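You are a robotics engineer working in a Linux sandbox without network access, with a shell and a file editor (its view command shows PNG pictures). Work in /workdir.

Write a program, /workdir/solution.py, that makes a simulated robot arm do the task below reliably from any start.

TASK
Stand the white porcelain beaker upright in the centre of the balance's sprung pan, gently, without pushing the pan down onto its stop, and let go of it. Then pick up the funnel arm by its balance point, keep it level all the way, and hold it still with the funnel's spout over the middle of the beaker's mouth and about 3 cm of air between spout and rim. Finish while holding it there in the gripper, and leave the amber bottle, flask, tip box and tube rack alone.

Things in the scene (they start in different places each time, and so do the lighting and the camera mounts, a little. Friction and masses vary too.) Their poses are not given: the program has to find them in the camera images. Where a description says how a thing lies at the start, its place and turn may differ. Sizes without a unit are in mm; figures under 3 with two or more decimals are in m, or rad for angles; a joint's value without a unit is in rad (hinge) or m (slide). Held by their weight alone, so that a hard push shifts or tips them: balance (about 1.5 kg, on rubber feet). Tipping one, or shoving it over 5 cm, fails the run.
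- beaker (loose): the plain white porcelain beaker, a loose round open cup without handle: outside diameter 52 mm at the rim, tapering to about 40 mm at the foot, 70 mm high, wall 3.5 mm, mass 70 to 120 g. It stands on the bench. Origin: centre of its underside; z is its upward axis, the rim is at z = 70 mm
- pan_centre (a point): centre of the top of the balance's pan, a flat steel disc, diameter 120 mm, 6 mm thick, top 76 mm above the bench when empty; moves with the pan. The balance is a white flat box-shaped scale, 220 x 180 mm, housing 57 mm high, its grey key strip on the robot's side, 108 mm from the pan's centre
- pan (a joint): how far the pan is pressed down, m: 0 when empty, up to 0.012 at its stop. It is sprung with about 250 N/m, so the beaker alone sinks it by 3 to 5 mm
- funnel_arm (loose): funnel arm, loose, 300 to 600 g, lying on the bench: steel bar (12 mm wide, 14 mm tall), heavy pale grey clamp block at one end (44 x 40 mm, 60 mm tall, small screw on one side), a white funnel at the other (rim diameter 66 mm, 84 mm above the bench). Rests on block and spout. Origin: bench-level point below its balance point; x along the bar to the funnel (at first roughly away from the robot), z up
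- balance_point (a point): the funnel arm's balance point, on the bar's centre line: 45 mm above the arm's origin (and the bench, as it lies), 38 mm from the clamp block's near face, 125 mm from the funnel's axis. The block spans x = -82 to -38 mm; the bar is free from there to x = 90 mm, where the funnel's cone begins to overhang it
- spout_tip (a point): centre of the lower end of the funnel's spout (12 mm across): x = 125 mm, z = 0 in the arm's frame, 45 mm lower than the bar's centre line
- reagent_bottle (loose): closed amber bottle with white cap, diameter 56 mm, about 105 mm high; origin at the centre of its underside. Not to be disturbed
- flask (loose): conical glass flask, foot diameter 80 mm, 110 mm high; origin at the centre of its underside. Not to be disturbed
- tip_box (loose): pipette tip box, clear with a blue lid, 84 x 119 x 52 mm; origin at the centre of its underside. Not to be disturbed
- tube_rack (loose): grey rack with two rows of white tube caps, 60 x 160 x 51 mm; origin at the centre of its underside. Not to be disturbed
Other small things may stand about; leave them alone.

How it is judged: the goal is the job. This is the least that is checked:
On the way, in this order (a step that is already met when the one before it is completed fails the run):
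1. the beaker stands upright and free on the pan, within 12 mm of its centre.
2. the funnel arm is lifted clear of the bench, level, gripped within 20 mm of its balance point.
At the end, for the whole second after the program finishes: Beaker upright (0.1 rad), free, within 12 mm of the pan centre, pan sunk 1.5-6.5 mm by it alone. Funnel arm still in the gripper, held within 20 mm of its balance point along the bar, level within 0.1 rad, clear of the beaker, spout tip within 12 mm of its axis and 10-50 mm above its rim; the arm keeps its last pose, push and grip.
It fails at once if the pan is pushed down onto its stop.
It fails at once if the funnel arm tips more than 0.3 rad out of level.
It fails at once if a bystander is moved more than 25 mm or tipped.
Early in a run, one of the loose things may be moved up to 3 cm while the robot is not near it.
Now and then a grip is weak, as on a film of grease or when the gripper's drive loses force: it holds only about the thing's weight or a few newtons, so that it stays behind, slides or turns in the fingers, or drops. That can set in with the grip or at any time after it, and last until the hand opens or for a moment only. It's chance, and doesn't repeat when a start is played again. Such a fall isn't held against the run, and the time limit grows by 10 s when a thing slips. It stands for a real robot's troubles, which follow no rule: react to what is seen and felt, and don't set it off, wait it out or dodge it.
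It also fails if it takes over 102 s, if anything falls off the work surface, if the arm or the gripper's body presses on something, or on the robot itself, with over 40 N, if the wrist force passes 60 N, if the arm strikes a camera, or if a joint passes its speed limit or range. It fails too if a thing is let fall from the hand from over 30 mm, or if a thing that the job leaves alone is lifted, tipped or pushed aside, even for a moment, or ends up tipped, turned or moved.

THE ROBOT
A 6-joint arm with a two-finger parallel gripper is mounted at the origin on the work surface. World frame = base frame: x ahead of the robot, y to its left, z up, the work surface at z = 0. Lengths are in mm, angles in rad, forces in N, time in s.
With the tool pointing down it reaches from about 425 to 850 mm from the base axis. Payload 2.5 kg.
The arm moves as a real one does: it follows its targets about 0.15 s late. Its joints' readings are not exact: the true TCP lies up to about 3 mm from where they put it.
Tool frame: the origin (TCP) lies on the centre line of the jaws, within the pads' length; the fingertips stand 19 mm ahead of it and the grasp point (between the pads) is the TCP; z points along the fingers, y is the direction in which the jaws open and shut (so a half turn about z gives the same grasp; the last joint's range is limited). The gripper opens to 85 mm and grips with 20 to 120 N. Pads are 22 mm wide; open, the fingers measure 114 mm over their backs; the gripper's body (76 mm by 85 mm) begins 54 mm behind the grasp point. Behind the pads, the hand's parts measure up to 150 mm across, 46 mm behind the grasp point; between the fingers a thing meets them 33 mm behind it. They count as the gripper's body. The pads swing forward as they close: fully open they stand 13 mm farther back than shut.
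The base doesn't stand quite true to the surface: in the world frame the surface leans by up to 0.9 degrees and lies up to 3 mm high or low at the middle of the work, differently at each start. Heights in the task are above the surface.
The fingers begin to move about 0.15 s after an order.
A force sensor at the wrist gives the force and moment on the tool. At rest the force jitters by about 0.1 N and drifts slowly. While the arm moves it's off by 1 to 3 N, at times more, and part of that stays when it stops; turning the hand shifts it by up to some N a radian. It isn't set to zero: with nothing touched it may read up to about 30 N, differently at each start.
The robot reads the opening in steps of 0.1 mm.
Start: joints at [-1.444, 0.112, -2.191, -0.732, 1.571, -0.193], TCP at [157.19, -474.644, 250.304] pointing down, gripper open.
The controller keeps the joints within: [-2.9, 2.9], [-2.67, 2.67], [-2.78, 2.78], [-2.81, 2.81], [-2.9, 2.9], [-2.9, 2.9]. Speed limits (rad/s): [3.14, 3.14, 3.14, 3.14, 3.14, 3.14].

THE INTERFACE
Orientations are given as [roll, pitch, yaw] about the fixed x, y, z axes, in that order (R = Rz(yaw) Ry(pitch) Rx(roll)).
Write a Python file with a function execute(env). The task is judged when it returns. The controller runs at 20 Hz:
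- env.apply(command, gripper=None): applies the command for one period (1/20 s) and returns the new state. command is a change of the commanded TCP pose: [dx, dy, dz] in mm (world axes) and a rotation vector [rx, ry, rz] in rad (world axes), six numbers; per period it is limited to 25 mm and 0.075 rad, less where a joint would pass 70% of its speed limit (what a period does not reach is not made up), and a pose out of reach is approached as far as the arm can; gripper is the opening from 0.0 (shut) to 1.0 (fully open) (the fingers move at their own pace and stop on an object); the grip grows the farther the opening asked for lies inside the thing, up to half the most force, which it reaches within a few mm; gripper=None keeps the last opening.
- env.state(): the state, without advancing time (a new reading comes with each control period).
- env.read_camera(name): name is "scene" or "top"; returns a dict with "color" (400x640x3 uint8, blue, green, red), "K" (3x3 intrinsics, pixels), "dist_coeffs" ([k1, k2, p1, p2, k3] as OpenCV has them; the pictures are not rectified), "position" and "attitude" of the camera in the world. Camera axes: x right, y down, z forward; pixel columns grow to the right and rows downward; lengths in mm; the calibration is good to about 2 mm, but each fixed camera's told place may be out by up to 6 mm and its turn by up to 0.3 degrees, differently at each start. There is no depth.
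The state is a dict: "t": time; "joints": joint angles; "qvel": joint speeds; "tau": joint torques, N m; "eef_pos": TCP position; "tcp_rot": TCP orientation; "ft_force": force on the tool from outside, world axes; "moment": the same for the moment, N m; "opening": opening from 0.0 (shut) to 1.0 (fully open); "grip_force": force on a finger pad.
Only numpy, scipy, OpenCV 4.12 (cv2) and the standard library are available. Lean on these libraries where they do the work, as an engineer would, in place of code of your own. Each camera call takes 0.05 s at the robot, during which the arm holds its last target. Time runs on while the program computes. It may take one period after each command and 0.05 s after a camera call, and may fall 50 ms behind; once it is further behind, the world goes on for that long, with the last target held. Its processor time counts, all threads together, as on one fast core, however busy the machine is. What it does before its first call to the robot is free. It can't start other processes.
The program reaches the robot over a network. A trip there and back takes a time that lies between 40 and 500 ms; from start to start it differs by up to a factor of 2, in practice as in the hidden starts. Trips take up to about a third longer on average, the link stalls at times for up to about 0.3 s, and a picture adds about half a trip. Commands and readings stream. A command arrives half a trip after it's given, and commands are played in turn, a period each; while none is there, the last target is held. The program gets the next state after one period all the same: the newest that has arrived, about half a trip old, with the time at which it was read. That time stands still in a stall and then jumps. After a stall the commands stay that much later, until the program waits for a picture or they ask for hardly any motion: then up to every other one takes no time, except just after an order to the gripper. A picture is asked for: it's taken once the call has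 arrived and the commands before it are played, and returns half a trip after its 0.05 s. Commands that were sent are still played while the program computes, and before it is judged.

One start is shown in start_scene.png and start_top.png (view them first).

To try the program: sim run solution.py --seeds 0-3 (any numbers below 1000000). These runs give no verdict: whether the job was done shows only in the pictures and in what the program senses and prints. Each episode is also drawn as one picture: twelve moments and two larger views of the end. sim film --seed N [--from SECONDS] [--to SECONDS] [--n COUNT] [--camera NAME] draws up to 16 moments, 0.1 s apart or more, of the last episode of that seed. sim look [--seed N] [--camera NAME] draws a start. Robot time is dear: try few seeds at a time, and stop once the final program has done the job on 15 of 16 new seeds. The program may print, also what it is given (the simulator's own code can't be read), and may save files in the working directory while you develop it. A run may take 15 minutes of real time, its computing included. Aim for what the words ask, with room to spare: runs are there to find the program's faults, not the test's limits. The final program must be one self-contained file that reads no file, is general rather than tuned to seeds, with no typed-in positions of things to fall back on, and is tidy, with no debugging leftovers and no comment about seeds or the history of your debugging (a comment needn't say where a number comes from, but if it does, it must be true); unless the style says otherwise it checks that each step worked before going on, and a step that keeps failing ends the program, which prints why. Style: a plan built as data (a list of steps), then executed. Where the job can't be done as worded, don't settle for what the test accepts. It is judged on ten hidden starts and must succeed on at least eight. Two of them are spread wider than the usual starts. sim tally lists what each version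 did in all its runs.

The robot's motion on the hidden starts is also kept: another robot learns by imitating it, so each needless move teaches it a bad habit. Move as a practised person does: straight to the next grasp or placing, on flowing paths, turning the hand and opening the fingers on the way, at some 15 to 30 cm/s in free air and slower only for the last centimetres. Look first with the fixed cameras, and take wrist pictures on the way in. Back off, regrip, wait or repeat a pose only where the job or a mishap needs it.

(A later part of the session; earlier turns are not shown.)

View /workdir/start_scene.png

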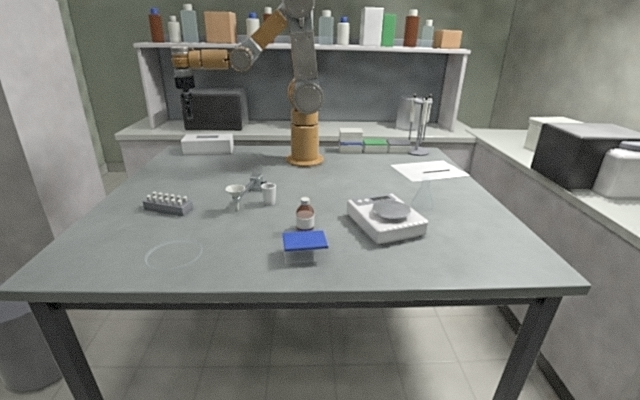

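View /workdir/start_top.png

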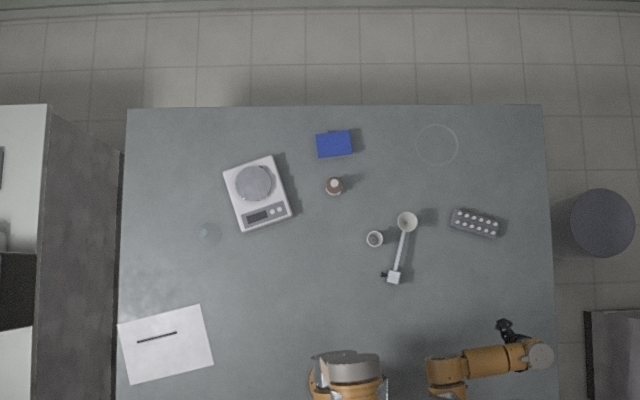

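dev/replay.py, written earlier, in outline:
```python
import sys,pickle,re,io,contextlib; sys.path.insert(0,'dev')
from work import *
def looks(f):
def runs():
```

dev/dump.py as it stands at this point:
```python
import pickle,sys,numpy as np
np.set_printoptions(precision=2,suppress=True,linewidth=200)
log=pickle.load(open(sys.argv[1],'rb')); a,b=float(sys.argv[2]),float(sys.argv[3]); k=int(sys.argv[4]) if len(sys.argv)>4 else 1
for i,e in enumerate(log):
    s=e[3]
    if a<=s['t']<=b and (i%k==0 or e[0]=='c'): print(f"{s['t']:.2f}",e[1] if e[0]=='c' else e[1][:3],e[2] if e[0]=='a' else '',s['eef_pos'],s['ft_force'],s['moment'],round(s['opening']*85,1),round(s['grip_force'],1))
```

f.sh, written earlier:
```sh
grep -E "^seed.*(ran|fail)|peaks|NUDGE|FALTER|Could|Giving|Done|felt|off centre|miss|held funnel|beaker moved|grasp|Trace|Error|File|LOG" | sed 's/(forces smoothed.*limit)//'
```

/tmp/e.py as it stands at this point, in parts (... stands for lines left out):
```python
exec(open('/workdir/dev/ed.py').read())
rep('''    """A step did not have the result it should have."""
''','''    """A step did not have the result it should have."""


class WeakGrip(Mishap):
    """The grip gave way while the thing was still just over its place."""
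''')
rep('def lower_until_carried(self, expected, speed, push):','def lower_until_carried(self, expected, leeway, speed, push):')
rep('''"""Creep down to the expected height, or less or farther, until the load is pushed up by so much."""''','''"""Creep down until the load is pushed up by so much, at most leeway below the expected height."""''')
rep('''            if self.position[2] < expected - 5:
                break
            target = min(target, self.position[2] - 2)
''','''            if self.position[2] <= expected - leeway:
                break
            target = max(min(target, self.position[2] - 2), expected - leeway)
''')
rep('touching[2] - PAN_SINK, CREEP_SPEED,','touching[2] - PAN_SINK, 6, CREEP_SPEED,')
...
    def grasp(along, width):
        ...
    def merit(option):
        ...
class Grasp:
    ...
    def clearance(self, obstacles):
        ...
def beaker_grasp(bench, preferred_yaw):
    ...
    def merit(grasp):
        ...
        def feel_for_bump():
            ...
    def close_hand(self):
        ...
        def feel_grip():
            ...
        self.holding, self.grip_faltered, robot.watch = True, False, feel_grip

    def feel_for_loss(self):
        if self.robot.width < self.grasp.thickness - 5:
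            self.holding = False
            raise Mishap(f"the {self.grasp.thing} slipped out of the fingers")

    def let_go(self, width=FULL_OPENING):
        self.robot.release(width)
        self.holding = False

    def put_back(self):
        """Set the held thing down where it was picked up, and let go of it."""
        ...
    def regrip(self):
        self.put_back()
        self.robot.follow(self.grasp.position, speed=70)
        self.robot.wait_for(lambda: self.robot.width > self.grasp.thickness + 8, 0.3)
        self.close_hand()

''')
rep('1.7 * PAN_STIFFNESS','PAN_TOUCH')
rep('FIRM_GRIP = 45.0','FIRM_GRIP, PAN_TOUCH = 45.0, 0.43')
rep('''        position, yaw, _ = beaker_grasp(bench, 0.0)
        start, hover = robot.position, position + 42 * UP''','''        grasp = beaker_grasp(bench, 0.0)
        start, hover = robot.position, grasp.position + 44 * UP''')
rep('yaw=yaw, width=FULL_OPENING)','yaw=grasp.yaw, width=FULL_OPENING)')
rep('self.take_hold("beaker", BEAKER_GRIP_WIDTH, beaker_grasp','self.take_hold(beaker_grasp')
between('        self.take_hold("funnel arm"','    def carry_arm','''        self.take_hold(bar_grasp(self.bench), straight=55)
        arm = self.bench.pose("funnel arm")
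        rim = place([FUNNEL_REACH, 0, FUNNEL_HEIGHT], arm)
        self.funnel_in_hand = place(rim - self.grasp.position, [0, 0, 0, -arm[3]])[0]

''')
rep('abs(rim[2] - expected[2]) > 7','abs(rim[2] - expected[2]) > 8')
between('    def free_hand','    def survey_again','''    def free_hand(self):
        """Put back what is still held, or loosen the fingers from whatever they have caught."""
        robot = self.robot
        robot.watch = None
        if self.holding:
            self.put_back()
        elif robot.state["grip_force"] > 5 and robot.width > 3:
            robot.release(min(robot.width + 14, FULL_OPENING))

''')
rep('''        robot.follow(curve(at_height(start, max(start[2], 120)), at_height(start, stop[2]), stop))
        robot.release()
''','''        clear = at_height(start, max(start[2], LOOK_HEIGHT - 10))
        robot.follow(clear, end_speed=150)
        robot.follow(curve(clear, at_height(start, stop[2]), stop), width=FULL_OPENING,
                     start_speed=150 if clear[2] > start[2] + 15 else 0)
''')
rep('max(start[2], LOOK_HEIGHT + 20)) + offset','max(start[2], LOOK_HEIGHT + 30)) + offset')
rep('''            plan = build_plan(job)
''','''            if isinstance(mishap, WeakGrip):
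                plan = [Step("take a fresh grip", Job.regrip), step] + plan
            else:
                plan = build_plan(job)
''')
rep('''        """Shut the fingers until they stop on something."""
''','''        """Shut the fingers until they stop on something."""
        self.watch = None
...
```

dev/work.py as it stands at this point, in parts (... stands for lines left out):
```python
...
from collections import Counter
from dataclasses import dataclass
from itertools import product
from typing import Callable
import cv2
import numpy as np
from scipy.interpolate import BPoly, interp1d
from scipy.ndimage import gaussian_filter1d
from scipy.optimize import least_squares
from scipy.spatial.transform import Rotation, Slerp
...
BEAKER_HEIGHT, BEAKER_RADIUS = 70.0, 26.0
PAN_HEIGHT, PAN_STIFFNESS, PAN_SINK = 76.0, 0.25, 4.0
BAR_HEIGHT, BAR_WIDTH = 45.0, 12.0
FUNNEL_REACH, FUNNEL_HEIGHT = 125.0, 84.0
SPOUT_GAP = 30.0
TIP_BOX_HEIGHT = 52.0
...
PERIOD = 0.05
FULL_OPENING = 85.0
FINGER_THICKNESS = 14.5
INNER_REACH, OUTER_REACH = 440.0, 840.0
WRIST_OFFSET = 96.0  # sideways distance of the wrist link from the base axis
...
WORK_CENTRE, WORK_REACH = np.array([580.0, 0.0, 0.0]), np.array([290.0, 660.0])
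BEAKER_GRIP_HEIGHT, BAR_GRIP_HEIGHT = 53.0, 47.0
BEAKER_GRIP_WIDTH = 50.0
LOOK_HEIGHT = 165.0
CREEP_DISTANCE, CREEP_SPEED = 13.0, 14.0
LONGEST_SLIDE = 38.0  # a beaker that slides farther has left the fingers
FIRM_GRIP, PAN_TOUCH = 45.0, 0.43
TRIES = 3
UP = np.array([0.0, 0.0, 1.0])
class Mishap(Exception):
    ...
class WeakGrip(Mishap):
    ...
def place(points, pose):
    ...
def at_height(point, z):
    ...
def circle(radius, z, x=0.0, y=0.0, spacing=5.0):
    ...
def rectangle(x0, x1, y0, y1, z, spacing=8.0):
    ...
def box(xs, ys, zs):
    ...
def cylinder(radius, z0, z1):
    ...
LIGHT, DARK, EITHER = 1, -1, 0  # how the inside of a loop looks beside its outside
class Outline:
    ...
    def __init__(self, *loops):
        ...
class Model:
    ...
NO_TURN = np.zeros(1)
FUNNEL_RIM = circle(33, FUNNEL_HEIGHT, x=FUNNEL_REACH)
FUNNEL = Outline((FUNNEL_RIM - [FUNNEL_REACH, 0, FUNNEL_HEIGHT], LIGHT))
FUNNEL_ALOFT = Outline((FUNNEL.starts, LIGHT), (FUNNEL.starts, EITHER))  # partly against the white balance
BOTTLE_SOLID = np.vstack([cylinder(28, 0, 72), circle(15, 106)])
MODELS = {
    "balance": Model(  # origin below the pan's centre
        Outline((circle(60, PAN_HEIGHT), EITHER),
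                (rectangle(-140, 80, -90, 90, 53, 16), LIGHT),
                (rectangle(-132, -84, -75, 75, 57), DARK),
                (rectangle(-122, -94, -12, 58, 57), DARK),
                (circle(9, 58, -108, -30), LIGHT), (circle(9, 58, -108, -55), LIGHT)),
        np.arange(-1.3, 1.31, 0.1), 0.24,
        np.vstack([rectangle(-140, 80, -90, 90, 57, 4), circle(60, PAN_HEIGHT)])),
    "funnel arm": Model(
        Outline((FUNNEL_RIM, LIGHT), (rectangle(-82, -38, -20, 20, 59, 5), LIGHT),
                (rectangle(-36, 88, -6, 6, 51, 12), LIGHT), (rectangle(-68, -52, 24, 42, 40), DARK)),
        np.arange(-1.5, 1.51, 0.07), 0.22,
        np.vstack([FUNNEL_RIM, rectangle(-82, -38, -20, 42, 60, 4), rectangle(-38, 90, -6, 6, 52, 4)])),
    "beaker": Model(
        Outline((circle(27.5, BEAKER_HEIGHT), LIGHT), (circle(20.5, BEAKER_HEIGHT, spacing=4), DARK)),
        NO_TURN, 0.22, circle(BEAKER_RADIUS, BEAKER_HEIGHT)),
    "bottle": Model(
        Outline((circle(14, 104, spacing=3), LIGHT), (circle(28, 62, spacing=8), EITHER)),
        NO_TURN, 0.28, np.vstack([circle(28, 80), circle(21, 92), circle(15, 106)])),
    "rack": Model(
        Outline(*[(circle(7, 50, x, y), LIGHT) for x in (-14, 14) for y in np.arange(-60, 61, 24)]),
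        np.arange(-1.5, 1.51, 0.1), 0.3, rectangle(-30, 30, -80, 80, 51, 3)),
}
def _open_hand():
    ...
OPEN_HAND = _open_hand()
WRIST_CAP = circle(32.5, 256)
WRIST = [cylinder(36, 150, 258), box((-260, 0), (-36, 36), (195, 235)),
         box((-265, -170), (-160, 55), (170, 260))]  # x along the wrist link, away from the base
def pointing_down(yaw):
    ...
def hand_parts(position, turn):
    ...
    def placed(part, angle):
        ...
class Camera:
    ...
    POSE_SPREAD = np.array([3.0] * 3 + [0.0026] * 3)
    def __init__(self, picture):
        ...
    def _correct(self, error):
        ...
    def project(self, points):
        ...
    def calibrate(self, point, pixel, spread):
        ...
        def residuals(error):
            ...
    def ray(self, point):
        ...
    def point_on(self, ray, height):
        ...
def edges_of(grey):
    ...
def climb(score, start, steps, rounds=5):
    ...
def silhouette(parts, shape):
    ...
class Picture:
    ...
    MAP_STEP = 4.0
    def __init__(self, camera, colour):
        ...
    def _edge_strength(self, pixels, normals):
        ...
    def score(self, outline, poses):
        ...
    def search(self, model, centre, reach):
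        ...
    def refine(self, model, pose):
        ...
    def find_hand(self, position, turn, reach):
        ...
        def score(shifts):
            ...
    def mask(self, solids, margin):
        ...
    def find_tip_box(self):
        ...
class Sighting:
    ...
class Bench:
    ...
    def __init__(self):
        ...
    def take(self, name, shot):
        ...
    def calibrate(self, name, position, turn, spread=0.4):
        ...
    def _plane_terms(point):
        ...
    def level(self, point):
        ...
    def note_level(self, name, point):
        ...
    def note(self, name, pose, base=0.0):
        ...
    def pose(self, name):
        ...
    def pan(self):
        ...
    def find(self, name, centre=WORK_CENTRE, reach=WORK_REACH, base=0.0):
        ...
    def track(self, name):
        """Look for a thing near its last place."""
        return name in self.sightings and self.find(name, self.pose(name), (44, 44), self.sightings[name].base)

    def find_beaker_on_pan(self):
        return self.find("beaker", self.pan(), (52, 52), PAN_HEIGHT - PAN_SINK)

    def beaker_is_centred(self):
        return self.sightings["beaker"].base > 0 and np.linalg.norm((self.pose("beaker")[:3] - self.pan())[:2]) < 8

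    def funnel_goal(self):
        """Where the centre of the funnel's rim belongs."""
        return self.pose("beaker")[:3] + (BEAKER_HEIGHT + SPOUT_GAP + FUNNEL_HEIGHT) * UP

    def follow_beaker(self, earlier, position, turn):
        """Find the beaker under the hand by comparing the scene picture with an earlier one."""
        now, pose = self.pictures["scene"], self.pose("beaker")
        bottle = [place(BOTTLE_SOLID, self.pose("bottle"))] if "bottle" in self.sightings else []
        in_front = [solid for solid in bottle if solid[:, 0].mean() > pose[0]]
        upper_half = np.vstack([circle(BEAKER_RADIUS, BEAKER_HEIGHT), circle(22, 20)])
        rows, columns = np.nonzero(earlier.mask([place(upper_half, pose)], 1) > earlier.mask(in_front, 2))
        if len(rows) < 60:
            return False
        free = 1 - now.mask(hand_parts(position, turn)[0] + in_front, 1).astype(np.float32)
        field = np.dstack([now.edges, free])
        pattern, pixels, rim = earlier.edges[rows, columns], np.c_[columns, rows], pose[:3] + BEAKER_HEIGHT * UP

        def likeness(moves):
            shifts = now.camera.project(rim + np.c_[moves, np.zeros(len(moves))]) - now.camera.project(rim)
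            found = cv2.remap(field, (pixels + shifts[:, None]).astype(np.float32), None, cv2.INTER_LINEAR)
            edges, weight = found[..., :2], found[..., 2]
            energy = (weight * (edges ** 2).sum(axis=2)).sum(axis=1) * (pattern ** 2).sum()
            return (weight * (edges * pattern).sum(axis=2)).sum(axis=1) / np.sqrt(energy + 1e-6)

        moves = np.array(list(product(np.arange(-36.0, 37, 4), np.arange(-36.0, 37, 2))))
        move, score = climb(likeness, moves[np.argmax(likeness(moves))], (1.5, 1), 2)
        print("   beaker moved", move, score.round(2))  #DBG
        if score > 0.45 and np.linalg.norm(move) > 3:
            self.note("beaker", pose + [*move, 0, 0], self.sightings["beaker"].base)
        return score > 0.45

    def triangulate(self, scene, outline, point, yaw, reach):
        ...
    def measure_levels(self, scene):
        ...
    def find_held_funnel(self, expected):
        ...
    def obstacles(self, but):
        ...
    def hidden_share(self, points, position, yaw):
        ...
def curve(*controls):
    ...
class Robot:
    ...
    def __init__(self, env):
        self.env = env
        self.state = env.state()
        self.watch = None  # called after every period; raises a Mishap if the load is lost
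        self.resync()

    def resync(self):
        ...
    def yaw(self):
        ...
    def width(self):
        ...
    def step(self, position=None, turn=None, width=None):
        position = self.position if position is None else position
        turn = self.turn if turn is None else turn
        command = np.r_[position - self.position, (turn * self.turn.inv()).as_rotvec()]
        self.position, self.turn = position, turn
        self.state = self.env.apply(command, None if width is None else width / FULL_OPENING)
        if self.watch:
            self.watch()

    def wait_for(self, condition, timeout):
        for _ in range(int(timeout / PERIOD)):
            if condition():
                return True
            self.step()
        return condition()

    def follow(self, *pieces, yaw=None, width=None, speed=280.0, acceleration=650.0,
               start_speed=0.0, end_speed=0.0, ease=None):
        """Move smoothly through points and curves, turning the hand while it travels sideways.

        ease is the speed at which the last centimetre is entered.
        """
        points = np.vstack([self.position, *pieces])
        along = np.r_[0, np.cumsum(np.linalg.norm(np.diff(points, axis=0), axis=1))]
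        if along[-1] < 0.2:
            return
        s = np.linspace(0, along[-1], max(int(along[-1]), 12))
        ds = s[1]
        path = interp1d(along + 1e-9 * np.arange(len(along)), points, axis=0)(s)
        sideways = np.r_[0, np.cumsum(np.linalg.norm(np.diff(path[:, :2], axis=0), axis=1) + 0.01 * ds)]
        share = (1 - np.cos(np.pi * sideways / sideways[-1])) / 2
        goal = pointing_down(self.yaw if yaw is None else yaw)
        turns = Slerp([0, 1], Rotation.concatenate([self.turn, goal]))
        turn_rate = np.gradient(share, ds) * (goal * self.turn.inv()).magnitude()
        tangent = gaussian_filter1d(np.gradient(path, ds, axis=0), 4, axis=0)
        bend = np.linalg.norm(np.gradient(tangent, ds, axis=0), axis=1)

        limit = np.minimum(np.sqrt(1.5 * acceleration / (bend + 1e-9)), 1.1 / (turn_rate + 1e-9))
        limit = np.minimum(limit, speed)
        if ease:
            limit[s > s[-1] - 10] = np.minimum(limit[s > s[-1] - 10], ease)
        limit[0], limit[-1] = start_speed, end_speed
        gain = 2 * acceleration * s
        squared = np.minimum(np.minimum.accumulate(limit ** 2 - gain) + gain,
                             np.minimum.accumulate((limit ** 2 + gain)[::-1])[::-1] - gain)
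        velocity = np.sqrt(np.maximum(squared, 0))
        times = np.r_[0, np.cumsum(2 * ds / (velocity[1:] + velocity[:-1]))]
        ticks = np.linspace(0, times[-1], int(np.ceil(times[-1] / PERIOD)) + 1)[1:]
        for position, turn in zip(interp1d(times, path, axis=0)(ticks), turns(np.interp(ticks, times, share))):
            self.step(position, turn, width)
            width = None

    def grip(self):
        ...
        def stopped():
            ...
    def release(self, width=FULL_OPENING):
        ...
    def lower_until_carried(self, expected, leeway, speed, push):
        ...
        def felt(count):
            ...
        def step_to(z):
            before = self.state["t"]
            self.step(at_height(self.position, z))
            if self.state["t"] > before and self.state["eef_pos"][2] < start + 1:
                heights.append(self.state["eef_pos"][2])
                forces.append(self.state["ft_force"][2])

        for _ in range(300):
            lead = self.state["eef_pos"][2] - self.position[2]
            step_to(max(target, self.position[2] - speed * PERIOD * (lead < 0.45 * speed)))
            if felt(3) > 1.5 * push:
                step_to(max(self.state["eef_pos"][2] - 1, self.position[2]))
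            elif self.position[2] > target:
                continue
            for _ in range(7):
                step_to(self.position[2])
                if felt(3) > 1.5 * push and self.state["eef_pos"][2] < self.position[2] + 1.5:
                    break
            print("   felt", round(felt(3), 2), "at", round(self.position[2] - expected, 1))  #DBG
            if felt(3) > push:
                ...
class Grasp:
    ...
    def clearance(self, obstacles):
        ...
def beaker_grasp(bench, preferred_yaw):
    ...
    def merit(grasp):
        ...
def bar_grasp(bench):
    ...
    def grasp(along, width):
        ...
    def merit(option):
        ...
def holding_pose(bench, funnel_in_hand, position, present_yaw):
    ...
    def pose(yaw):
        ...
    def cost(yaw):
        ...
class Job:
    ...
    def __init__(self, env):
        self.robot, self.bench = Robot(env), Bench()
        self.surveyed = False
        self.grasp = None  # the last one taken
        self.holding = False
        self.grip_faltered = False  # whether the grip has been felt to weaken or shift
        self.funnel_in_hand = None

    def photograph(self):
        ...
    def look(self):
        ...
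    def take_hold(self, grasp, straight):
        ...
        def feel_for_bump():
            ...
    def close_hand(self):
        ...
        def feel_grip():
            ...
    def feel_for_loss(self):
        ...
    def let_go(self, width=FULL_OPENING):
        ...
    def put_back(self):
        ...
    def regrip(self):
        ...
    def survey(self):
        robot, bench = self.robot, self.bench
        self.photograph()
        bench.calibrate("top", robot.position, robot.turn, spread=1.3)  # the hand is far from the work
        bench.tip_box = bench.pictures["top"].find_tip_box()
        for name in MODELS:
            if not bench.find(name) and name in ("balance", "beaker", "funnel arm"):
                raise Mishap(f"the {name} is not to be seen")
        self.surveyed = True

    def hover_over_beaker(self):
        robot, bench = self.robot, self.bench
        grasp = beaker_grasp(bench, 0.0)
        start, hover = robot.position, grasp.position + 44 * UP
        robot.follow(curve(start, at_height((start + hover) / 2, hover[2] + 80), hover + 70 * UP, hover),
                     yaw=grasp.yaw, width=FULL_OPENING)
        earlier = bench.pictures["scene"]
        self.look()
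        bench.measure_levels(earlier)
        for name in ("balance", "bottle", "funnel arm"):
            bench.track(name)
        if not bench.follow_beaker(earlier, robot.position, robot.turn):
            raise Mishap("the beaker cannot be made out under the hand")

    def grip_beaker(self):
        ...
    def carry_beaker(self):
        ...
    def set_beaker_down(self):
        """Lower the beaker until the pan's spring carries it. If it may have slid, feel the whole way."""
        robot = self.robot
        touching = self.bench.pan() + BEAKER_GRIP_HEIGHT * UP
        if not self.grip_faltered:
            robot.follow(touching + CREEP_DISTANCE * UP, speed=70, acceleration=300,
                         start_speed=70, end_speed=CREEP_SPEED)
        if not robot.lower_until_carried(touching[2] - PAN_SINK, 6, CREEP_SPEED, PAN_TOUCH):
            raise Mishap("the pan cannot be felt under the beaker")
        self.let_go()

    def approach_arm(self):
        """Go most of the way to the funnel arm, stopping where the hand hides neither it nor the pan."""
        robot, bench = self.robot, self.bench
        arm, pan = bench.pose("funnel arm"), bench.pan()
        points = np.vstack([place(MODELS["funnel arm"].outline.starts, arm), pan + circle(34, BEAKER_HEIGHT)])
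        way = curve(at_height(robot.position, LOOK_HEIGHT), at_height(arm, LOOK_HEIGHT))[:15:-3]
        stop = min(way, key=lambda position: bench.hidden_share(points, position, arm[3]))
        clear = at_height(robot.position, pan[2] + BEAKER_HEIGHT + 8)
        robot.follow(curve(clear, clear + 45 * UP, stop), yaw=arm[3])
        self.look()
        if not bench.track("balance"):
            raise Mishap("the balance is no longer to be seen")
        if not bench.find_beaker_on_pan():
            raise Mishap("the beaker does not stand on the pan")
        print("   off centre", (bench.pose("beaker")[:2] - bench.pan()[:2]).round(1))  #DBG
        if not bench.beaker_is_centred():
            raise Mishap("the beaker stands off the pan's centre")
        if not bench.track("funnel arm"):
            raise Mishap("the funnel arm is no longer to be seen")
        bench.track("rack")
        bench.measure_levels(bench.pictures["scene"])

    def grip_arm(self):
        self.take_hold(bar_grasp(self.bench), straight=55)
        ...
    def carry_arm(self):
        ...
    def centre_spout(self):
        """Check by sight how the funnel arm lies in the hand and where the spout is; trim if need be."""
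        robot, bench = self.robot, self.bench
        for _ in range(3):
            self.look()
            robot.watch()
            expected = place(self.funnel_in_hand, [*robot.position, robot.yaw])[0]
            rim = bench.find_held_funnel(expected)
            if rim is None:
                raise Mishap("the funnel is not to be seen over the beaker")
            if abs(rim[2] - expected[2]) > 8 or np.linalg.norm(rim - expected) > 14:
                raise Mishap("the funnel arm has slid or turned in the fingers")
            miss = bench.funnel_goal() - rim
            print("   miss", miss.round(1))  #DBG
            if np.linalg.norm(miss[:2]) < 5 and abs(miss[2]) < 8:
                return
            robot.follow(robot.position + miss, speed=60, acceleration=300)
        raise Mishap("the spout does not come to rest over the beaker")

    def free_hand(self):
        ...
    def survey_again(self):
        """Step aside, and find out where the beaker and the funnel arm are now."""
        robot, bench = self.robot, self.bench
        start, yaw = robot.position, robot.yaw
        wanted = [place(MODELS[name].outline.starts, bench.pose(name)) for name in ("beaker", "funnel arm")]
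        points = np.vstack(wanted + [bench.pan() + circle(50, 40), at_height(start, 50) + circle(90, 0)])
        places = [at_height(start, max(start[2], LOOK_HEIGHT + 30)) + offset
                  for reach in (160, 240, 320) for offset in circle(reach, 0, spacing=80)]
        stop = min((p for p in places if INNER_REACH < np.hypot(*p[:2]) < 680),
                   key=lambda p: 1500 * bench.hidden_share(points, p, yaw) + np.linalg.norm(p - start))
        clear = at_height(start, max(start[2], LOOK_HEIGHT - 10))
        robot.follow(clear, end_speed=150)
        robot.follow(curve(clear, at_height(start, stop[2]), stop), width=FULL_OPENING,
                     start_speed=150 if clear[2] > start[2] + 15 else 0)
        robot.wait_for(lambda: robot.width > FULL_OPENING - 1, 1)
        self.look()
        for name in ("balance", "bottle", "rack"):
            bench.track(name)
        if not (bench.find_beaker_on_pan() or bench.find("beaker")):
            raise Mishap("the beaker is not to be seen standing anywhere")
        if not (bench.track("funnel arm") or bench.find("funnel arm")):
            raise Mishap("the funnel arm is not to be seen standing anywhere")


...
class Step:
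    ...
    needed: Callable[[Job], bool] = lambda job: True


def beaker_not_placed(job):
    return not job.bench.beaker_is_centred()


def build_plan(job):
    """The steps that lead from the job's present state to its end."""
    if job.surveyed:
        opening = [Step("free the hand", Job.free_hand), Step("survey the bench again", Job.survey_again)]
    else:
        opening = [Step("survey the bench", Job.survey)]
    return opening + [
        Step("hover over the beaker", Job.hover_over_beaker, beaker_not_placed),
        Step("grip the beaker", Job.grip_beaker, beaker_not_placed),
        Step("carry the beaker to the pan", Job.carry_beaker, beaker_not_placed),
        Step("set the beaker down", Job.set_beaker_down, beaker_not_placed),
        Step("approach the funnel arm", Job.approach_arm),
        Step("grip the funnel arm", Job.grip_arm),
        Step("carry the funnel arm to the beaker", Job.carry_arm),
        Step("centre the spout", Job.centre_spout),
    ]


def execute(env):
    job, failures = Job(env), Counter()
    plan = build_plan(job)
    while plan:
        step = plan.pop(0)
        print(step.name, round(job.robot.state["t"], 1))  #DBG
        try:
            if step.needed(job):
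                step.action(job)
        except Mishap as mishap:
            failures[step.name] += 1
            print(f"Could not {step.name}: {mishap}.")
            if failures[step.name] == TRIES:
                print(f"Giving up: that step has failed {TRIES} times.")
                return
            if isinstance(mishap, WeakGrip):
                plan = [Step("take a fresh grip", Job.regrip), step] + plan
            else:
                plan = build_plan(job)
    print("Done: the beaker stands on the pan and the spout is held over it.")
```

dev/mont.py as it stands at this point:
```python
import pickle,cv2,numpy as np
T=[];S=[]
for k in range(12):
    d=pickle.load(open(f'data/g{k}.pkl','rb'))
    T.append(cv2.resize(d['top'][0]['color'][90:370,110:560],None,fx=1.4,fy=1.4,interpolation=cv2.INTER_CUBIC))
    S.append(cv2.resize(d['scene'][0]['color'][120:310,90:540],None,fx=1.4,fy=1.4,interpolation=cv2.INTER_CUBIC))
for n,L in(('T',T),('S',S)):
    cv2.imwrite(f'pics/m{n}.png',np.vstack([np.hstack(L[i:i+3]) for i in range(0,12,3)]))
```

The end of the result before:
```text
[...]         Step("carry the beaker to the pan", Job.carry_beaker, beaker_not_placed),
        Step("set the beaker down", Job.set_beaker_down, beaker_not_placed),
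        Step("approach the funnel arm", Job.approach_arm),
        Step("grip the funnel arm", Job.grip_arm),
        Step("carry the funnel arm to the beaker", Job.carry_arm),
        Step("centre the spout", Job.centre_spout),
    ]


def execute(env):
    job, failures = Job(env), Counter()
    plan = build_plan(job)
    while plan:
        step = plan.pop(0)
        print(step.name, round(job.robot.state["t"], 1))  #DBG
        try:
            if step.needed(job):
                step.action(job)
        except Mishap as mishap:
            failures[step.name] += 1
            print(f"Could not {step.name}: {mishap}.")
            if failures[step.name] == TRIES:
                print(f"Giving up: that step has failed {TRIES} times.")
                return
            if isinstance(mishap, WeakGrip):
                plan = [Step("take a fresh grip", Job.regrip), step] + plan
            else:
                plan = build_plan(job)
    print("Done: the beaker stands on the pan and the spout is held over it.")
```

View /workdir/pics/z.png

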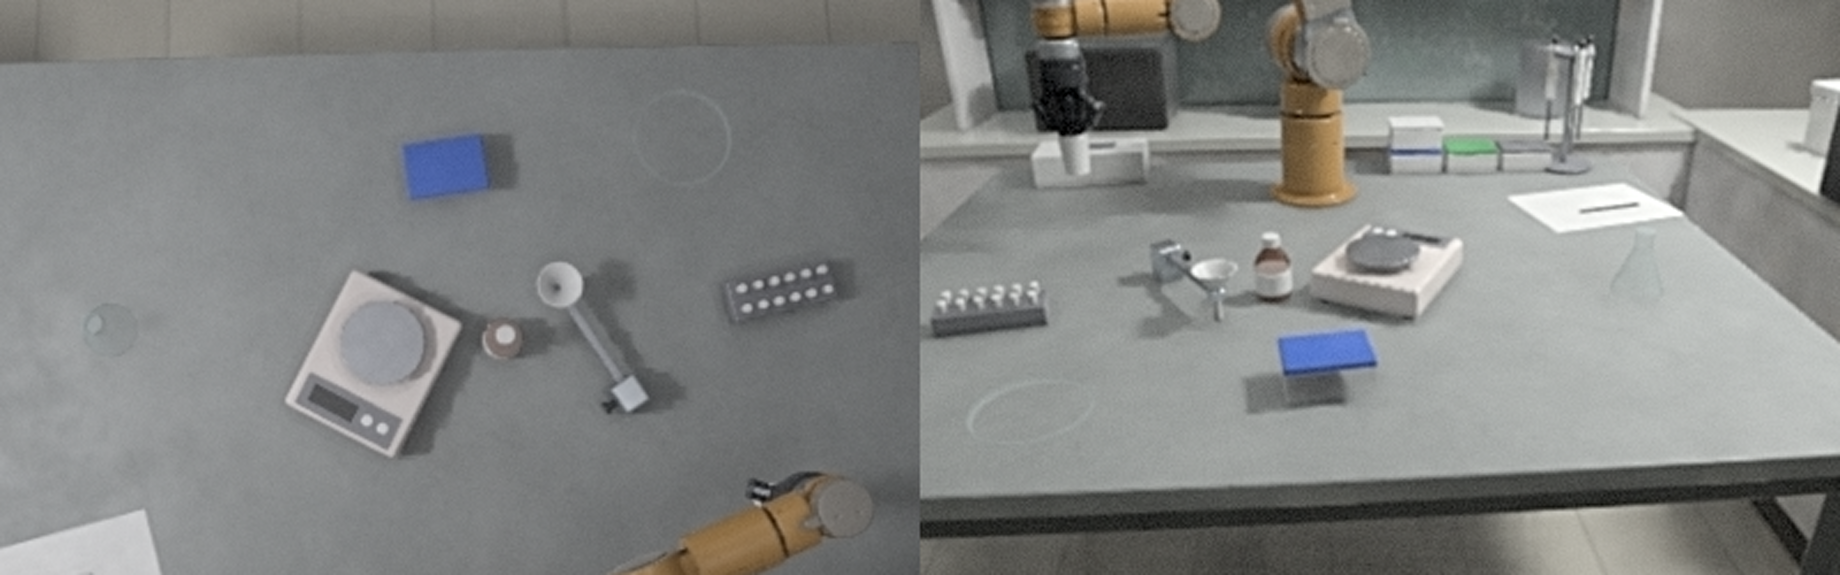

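```bash
cd /workdir; cat > /tmp/e.py <<'E'
exec(open('/workdir/dev/ed.py').read())
rep('''still just over its place."""
''','''still just over its place."""


class OffCentre(Mishap):
    """The beaker was seen standing on the pan, but not in its centre."""
''')
rep('''acceleration=650.0,
               start_speed=0.0, end_speed=0.0, ease=None):''','''acceleration=650.0, end_speed=0.0, ease=None):''')
rep('limit[0], limit[-1] = start_speed, end_speed','limit[0], limit[-1] = self.speed, end_speed')
rep('''            self.step(position, turn, width)
            width = None
''','''            self.step(position, turn, width)
            width = None
        self.speed = velocity[-1]
''')
rep('self.position, self.turn = position, turn','self.position, self.turn, self.speed = position, turn, 0.0')
rep('''        self.watch = None  # called''','''        self.speed = 0.0  # at which the last move ended, for the next to flow on from
        self.watch = None  # called''')
rep('''acceleration=300,
                         start_speed=70, end_speed=CREEP_SPEED)''','''acceleration=300, end_speed=CREEP_SPEED)''')
rep(''', width=FULL_OPENING,
                     start_speed=150 if clear[2] > start[2] + 15 else 0)''',', width=FULL_OPENING)')
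rep('''        if not bench.beaker_is_centred():
            raise Mishap("the beaker stands off the pan's centre")
''','')
rep('''        bench.measure_levels(bench.pictures["scene"])
''','''        bench.measure_levels(bench.pictures["scene"])
        if not bench.beaker_is_centred():
            raise OffCentre(f"the beaker stands {bench.beaker_offset():.0f} mm off the pan's centre")
''')
between('    def beaker_is_centred','    def funnel_goal','''    def beaker_offset(self):
        return np.linalg.norm((self.pose("beaker")[:3] - self.pan())[:2])

    def beaker_is_centred(self):
        return self.sightings["beaker"].base > 0 and self.beaker_offset() < 8

''')
rep('self.surveyed = False','self.surveys = 0'); rep('self.surveyed = True','self.surveys += 1')
rep('''            raise Mishap("the funnel arm is not to be seen standing anywhere")
''','''            raise Mishap("the funnel arm is not to be seen standing anywhere")
        self.surveys += 1
''')
rep('''        if not bench.follow_beaker(earlier, robot.position, robot.turn):
''','''        # Things are only moved early on, so a second survey can be trusted even if the beaker is hidden here.
        if not bench.follow_beaker(earlier, robot.position, robot.turn) and self.surveys < 2:
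''')
rep('''        if score > 0.45 and np.linalg.norm(move) > 3:
''','''        if score < 0.55:
            return False
        if np.linalg.norm(move) > 3 and likeness(np.zeros((1, 2)))[0] < 0.9 * score:
''')
rep('        return score > 0.45','        return True')
rep('''            if np.linalg.norm(miss[:2]) < 5 and abs(miss[2]) < 8:
''','''            if np.linalg.norm(miss[:2]) < 5 and abs(miss[2]) < 8:
                print(f"The beaker stands {bench.beaker_offset():.1f} mm from the pan's centre. The spout is "
                      f"{np.linalg.norm(miss[:2]):.1f} mm from its axis and {SPOUT_GAP - miss[2]:.0f} mm over its rim.")
''')
between('def build_plan','        Step("hover over','''def build_plan(job, mishap=None, remaining=()):
    """The steps that lead to the job's end, from the start or from a mishap in the remaining steps."""
    if isinstance(mishap, WeakGrip):
        return [Step("take a fresh grip", Job.regrip), *remaining]
    if isinstance(mishap, OffCentre):
        opening = []
    elif job.surveys:
        opening = [Step("free the hand", Job.free_hand), Step("survey the bench again", Job.survey_again)]
    else:
        opening = [Step("survey the bench", Job.survey)]
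    return opening + [
''')
between('            if isinstance(mishap, WeakGrip):\n                plan',None,'''            plan = build_plan(job, mishap, [step, *plan])
    print("Done.")
''')
rep('''            print(f"Could not {step.name}: {mishap}.")''','''            print(f"Mishap in the step '{step.name}': {mishap}.")''')
save()
E
python3 /tmp/e.py; sed -i 's/Could/Mishap|The beaker/' dev/f.sh
cat > dev/t4.py <<'E'
import sys; sys.path.insert(0,'dev')
from replay import *
for k in range(12):
    d=pickle.load(open(f'data/g{k}.pkl','rb')); b=Bench()
    with contextlib.redirect_stdout(io.StringIO()):
        for n in('top','scene'): b.take(n,d[n][0])
        b.find('beaker'); b.find('bottle')
    e=b.pictures['scene']; b.take('scene',d['scene'][1]); print(k,end=''); print(b.follow_beaker(e,b.pose('beaker')[:3]+97*UP,pointing_down(1.5)))
E
python3 dev/t4.py | paste - -
cat > dev/tail_inj.py <<'E'

_ex2 = _execute
def _execute(env):
    seen = {'grips': 0, 'was': False, 'n': 0, 'z': 0}
    class F:
        def state(s): return env.state()
        def read_camera(s, n): return env.read_camera(n)
        def apply(s, c, g=None):
            if MODE == 'drop' and seen['grips'] == 1 and seen['n'] == 22: g = 0.63
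            if MODE == 'drop' and seen['grips'] == 1 and seen['n'] == 28: g = 0.0
            r = dict(env.apply(c, g))
            if g == 0 and not seen['was']: seen['grips'] += 1; seen['was'] = True; seen['n'] = -99
            elif g is not None and g > 0.1 and g != 0.63: seen['was'] = False
            if seen['n'] < 0 and r['grip_force'] > 50: seen['n'] = 0
            if seen['n'] >= 0: seen['n'] += 1
            if MODE == 'weak' and seen['was'] and seen['grips'] in (1, 3) and seen['n'] > (9 if seen['grips'] == 1 else 5): r['grip_force'] = 10.
            return r
    if MODE == 'weak':
        orig = Bench.find_held_funnel; cnt = []
        def fake(self, e):
            cnt.append(1); return orig(self, e) - (12 * UP if len(cnt) == 1 else 0)
        Bench.find_held_funnel = fake
    _ex2(F())
E
for m in weak:119 drop:111; do (cat dev/work.py dev/tail.py; echo "MODE='${m%:*}'"; cat dev/tail_inj.py) > dev/run_fault.py; sim run dev/run_fault.py --seeds ${m#*:} | grep -vE "find|tri|hand (top|scene)"; done
```

```text
0   beaker moved [0.8 0. ] 0.83	True
1   beaker moved [0.8 0. ] 0.83	True
2   beaker moved [0.8 0. ] 0.88	True
3   beaker moved [0.8 0. ] 0.86	True
4   beaker moved [0.8 0. ] 0.86	True
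5   beaker moved [0.8 0. ] 0.89	True
6   beaker moved [0.8 0. ] 0.8	True
7   beaker moved [0.8 0. ] 0.87	True
8   beaker moved [1.5 0. ] 0.89	True
9   beaker moved [1.5 0. ] 0.91	True
10   beaker moved [0.8 0. ] 0.89	True
11False	
seed 119: ran (60.14 s, 1.77 s of it while the program computed)
  peaks (forces smoothed over 0.04 s; joint_speed as a share of its limit): {'wrist_N': 6.13, 'joint_speed': 0.28}
  printed:
    survey the bench 0.0
    hover over the beaker 0.6
       beaker grasp Grasp(thing='beaker', thickness=50.0, position=array([581.  ,  32.25,  53.  ]), yaw=np.float64(-0.09999999999999876), width=85.0) 19.9
       NUDGE balance [-17.5 -16.    0.   -0. ]
       beaker moved [0.75 0.  ] 0.81
    grip the beaker 5.0
       beaker grasp Grasp(thing='beaker', thickness=50.0, position=array([578.66954707,  30.38517364,  49.64583532]), yaw=np.float64(-0.09968343018548564), width=85.0) 20.2
    carry the beaker to the pan 6.5
       FALTER 6.87 [578.  30.  51.]
    set the beaker down 8.1
       felt 1.29 at 0.0
    approach the funnel arm 12.0
       off centre [0.2 0.5]
    grip the funnel arm 14.7
       bar grasp Grasp(thing='funnel arm', thickness=12.0, position=array([ 456.89656579, -250.24395106,   41.89920435]), yaw=np.float64(-0.7412499999999993), width=40) 102.7
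    carry the funnel arm to the beaker 16.9
       FALTER 17.13 [ 457. -251.   43.]
    Mishap in the step 'carry the funnel arm to the beaker': the grip on the funnel arm is weak.
    take a fresh grip 17.1
       felt 0.41 at 0.0
    carry the funnel arm to the beaker 18.8
       FALTER 19.08 [ 457. -251.   42.]
    Mishap in the step 'carry the funnel arm to the beaker': the grip on the funnel arm is weak.
    take a fresh grip 19.1
       felt 0.43 at 0.0
    carry the funnel arm to the beaker 20.9
    centre the spout 24.5
       held funnel [19.6  4.4 32. ] 0.22
    Mishap in the step 'centre the spout': the funnel arm has slid or turned in the fingers.
    free the hand 25.3
       felt 0.61 at 0.0
    survey the bench again 30.9
    hover over the beaker 33.3
    grip the beaker 33.3
    carry the beaker to the pan 33.3
    set the beaker down 33.3
    approach the funnel arm 33.3
       off centre [0.2 0.5]
    grip the funnel arm 35.5
       bar grasp Grasp(thing='funnel arm', thickness=12.0, position=array([ 457.09774851, -251.09001655,   40.52532995]), yaw=np.float64(-0.7412499999999993), width=40) 102.9
    carry the funnel arm to the beaker 37.5
    centre the spout 41.1
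       held funnel [17.9  3.8 31.5] 0.23
    Mishap in the step 'centre the spout': the funnel arm has slid or turned in the fingers.
    free the hand 42.0
       felt 0.6 at 0.0
    survey the bench again 47.6
    hover over the beaker 50.0
    grip the beaker 50.0
    carry the beaker to the pan 50.0
    set the beaker down 50.0
    approach the funnel arm 50.0
       off centre [0.5 0.7]
    grip the funnel arm 52.2
       bar grasp Grasp(thing='funnel arm', thickness=12.0, position=array([ 457.4158689 , -251.48267528,   40.64383682]), yaw=np.float64(-0.7449999999999993), width=40) 102.5
    carry the funnel arm to the beaker 54.2
       FALTER 56.73 [480.  35. 214.]
    centre the spout 57.8
       held funnel [18.3  3.7 32. ] 0.23
    Mishap in the step 'centre the spout': the funnel arm has slid or turned in the fingers.
    Giving up: that step has failed 3 times.
    LOG /workdir/data/r858850468.pkl
seed 119 drawn, picture: /workdir/pics/film_32_119.png
1 run
seed 111: ran (15.58 s, 1.16 s of it while the program computed)
  peaks (forces smoothed over 0.04 s; joint_speed as a share of its limit): {'wrist_N': 6.22, 'joint_speed': 0.35}
  printed:
    survey the bench 0.0
    hover over the beaker 0.6
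       beaker grasp Grasp(thing='beaker', thickness=50.0, position=array([ 410.75, -165.75,   53.  ]), yaw=np.float64(0.6000000000000019), width=85.0) 20.0
       NUDGE funnel arm [26.   -6.75 -0.   -0.01]
       beaker moved [0.75 0.  ] 0.95
    grip the beaker 4.6
       beaker grasp Grasp(thing='beaker', thickness=50.0, position=array([ 410.52425237, -161.20012755,   53.94532211]), yaw=np.float64(1.0008049554732084), width=85.0) 26.3
    carry the beaker to the pan 6.3
       FALTER 7.72 [439. -74. 174.]
    Mishap in the step 'carry the beaker to the pan': the beaker slipped out of the fingers.
    free the hand 8.1
    survey the bench again 8.1
    Mishap in the step 'survey the bench again': the beaker is not to be seen standing anywhere.
    free the hand 10.0
    survey the bench again 10.0
    Mishap in the step 'survey the bench again': the beaker is not to be seen standing anywhere.
    free the hand 12.0
    survey the bench again 12.0
    Mishap in the step 'survey the bench again': the beaker is not to be seen standing anywhere.
    Giving up: that step has failed 3 times.
    LOG /workdir/data/r872878324.pkl
seed 111 drawn, picture: /workdir/pics/film_33_111.png
1 run
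```

```bash
cd /workdir; cat > dev/t5.py <<'E'
import sys; sys.path.insert(0,'dev')
from replay import *
def final(f,idx=-1):
    log,L=looks(f); b=Bench()
    with contextlib.redirect_stdout(io.StringIO()):
      for k,(p,s) in enumerate(L[:len(L)+idx+1]):
        for n in p:
            b.take(n,p[n])
            if s['opening']>.97 and(k or n=='top'): b.calibrate(n,*pose(s),.4 if k else 1.3)
    p,t=pose(s); return b,p+t.apply([125,0,-37]),s
if __name__=='__main__':
  b,ex,s=final('data/r858850468.pkl'); L=[]
  for n in('top','scene'):
    top=b.pictures[n]; u=top.camera.project(ex); im=cv2.resize(cv2.getRectSubPix(top.colour,(101,101),tuple(map(float,u))),(606,606),interpolation=cv2.INTER_CUBIC)
    for a in (top.camera.project(ex+circle(33,0))-u)*6+302.5: im[int(a[1]),int(a[0])]=(0,0,255)
    L.append(im)
  cv2.imwrite('pics/z.png',np.hstack(L))
E
python3 dev/t5.py
```

View /workdir/pics/z.png

View /workdir/pics/film_33_111.png

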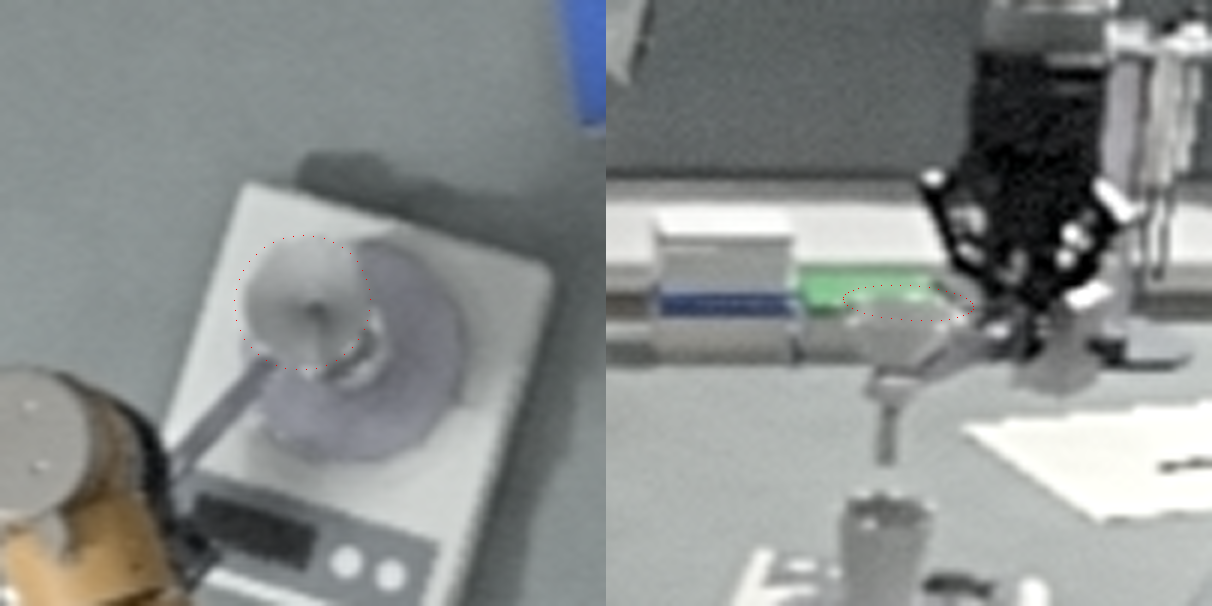

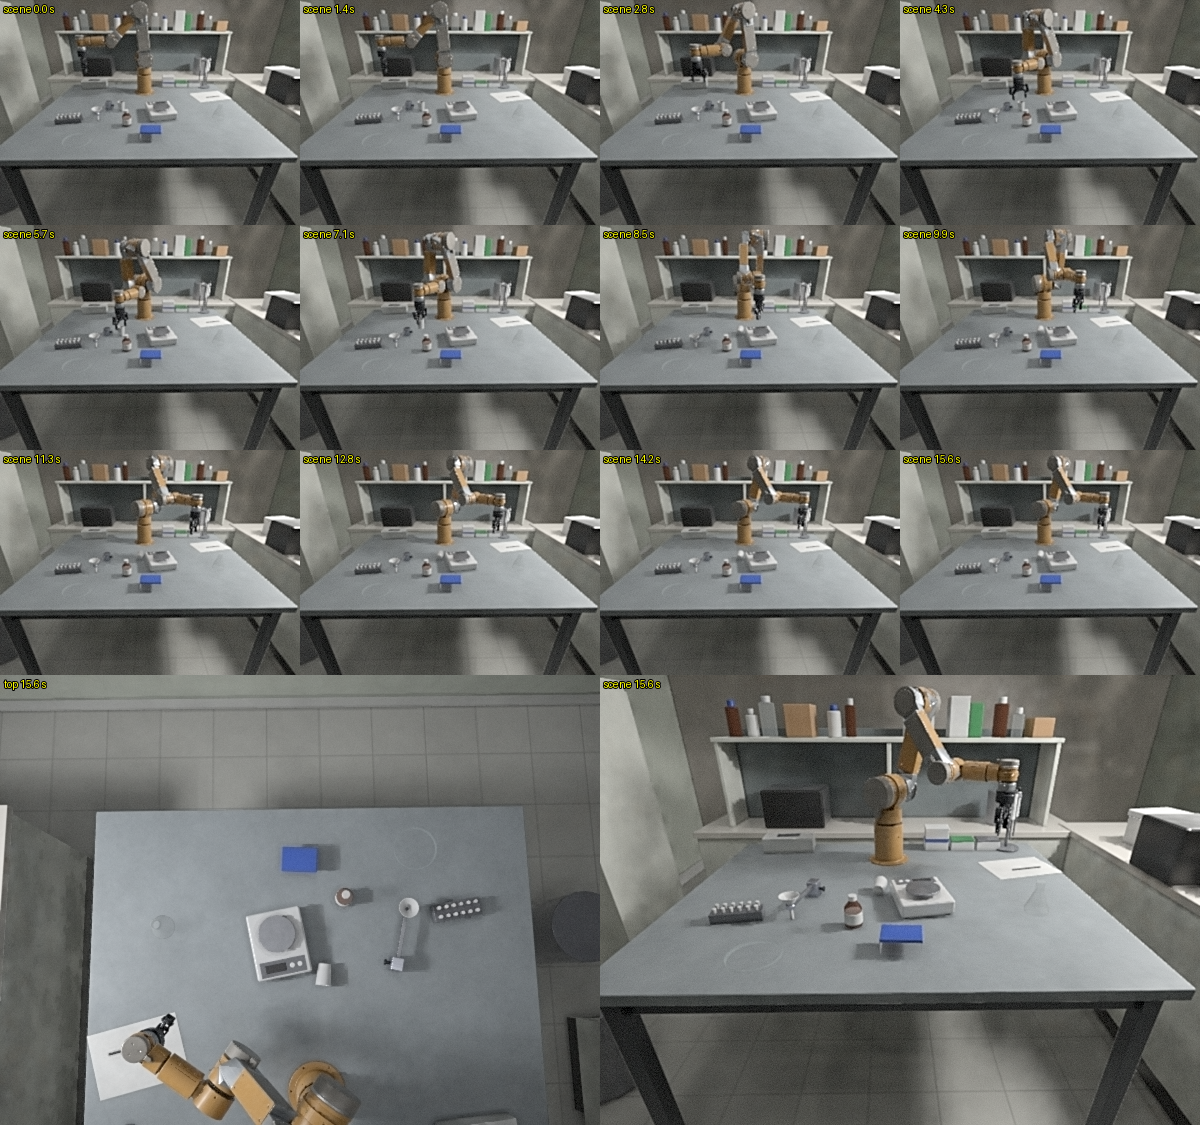

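```bash
cd /workdir; python3 dev/dump.py data/r858850468.pkl 56.5 57.6 1 | cut -c1-5,28-; cat > dev/t6.py <<'E'
import sys,time; sys.path.insert(0,'dev')
from t5 import *
def poly(c,sp=4):
    c=np.array(c,float); return np.vstack([np.linspace(a,b,int(np.ceil(np.linalg.norm(b-a)/sp)),endpoint=False) for a,b in zip(c,c[1:])]+[c[-1:]])
side=[(32,-3),(10,-32),(6,-48),(6,-84)]
prof=poly([(0,y,z) for y,z in side]+[(0,-y,z) for y,z in side[::-1]],3)
ring=circle(33,0)
TOP={'rim':FUNNEL_ALOFT,'rim+throat':Outline((ring,LIGHT),(ring,EITHER),(circle(6,-38,spacing=1.2),DARK)),'e+throat':Outline((ring,EITHER),(circle(6,-38,spacing=1.8),DARK))}
SC={'rim':FUNNEL,'prof':Outline((prof,EITHER)),'both':Outline((ring,LIGHT),(prof,EITHER))}
F=[f for s,f in runs()[1:]]+['data/r858850468.pkl']
D=[x for x in map(final,F) if .1<x[2]['opening']<.17]
G=np.array(list(product(np.arange(-14,15,2.),np.arange(-6,7,1.5),np.arange(-30,31,2.))))
near=(abs(G[:,0])<=8)&(abs(G[:,2])<=7); far=(abs(G[:,0])>10)|(abs(G[:,2])>10)
R={}
for b,ex,s in D:
    yaw=s['tcp_rot'][2]; P=place(G,[*ex,yaw]); d=b.cameras['scene'].position-ex; P=np.c_[P,np.full(len(P),np.arctan2(d[1],d[0]))]
    T={k:b.pictures['top'].score(o,P) for k,o in TOP.items()}; S={k:b.pictures['scene'].score(o,P) for k,o in SC.items()}
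    for a in T:
        for c in S:
            sc=(T[a]+S[c])/2; R.setdefault((a,c),[]).append((*G[near][sc[near].argmax()],sc[near].max(),sc[near].max()/sc[far].max()))
np.set_printoptions(precision=2)
for k,v in R.items():
    v=np.array(v); print(k,'mean',v[:,:3].mean(0),'sd',v[:,:3].std(0),'max',abs(v[:,:3]).max(0),'score min',v[:,3].min().round(2),'ratio',np.sort(v[:,4])[[0,1,2,len(v)//2]],'last',v[-1])
E
python3 dev/t6.py
```

```text
56.52one [475.63 -12.45 210.92] [-2.47  2.02 -4.69] [-0.06 -0.05  0.06] 10.9 60.4
56.58one [476.85   0.77 211.75] [-2.01  3.11 -4.33] [-0.07 -0.07  0.06] 10.9 60.4
56.62one [477.94  12.16 212.78] [-2.8   3.58 -3.87] [-0.05 -0.05  0.06] 10.9 60.2
56.67one [479.17  23.53 213.71] [-3.28  3.11 -4.89] [-0.04 -0.06  0.06] 11.0 51.0
56.73one [480.21  34.88 214.2 ] [-3.81  3.1  -4.24] [-0.05 -0.06  0.06] 11.3 33.4
56.77one [481.03  46.32 214.32] [-2.43  3.81 -3.91] [-0.03 -0.08  0.06] 10.6 64.3
56.83one [481.88  57.71 214.43] [-3.31  2.37 -5.5 ] [-0.04 -0.06  0.06] 10.6 64.3
56.88one [482.93  69.09 214.73] [-2.94  2.21 -5.05] [-0.05 -0.06  0.06] 10.6 64.3
56.92one [483.94  80.47 214.91] [-3.71  2.22 -4.01] [-0.05 -0.06  0.05] 10.6 64.3
56.98one [484.88  91.88 215.01] [-3.23  1.   -3.46] [-0.05 -0.06  0.06] 10.6 64.3
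57.02one [485.84 103.26 215.09] [-2.77  1.7  -4.1 ] [-0.06 -0.05  0.06] 10.6 64.3
57.08one [486.81 114.65 215.15] [-2.82  0.98 -3.73] [-0.05 -0.06  0.06] 10.6 64.3
57.12one [487.61 124.15 215.17] [-3.39  2.   -4.28] [-0.06 -0.06  0.06] 10.6 64.3
57.17one [488.75 137.44 215.2 ] [-3.    2.43 -5.73] [-0.05 -0.06  0.06] 10.6 64.3
57.23one [489.71 148.84 215.19] [-1.69  2.92 -5.13] [-0.05 -0.06  0.06] 10.6 64.3
57.27one [490.53 158.33 215.16] [-1.01  1.54 -5.49] [-0.05 -0.06  0.06] 10.6 64.3
57.33one [491.66 171.62 215.12] [-0.89  2.51 -6.14] [-0.05 -0.06  0.06] 10.6 64.3
57.37one [492.47 181.13 215.07] [-2.51  1.27 -7.3 ] [-0.06 -0.06  0.06] 10.6 64.3
57.42one [493.59 194.42 214.98] [-2.5   2.08 -5.88] [-0.06 -0.06  0.06] 10.6 64.3
57.48one [494.58 205.81 214.91] [-2.57  1.89 -4.  ] [-0.05 -0.07  0.06] 10.6 64.3
57.52one [495.55 217.21 214.8 ] [-3.04  1.72 -4.33] [-0.05 -0.06  0.06] 10.6 64.3
57.58one [496.51 228.61 214.7 ] [-2.4   1.56 -3.91] [-0.06 -0.06  0.06] 10.6 64.3
('rim', 'rim') mean [ 1.33 -0.58 -0.67] sd [2.11 1.34 2.58] max [8. 3. 6.] score min 0.09 ratio [0.7  0.98 1.18 1.26] last [-2.    0.    6.    0.12  0.7 ]
('rim', 'prof') mean [ 0.22 -1.33  1.  ] sd [2.57 2.34 3.35] max [6. 6. 6.] score min 0.1 ratio [0.97 0.98 1.01 1.05] last [ 2.   -3.   -4.    0.17  1.04]
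('rim', 'both') mean [ 1.33 -0.42 -0.89] sd [2.11 1.48 2.42] max [8. 3. 6.] score min 0.09 ratio [0.97 1.05 1.11 1.24] last [ 2.   -3.   -4.    0.14  1.05]
('rim+throat', 'rim') mean [ 1.56 -0.67 -0.67] sd [1.95 1.75 2.58] max [8. 6. 6.] score min 0.09 ratio [0.8  1.   1.14 1.37] last [0.   0.   6.   0.14 0.8 ]
('rim+throat', 'prof') mean [ 0.33 -0.58  2.11] sd [2.43 2.24 3.02] max [8. 6. 6.] score min 0.1 ratio [0.92 0.98 0.98 1.04] last [ 2.   -3.   -4.    0.19  1.15]
('rim+throat', 'both') mean [ 1.67 -0.25 -0.67] sd [1.91 1.52 2.31] max [8. 3. 6.] score min 0.09 ratio [0.97 1.11 1.14 1.25] last [ 2.   -3.   -4.    0.16  1.16]
('e+throat', 'rim') mean [ 1.33 -1.   -0.78] sd [1.89 1.73 2.59] max [8. 6. 6.] score min 0.09 ratio [0.84 1.   1.12 1.34] last [ 0.   -1.5   6.    0.17  0.84]
('e+throat', 'prof') mean [-0.11 -1.92  0.89] sd [2.26 2.28 3.21] max [8. 6. 6.] score min 0.1 ratio [0.89 0.98 1.02 1.04] last [ 2.   -3.   -4.    0.24  1.12]
('e+throat', 'both') mean [ 1.22 -0.67 -1.  ] sd [1.9  1.6  2.33] max [8. 3. 6.] score min 0.09 ratio [0.98 1.07 1.11 1.28] last [ 2.   -3.   -4.    0.21  1.11]
```

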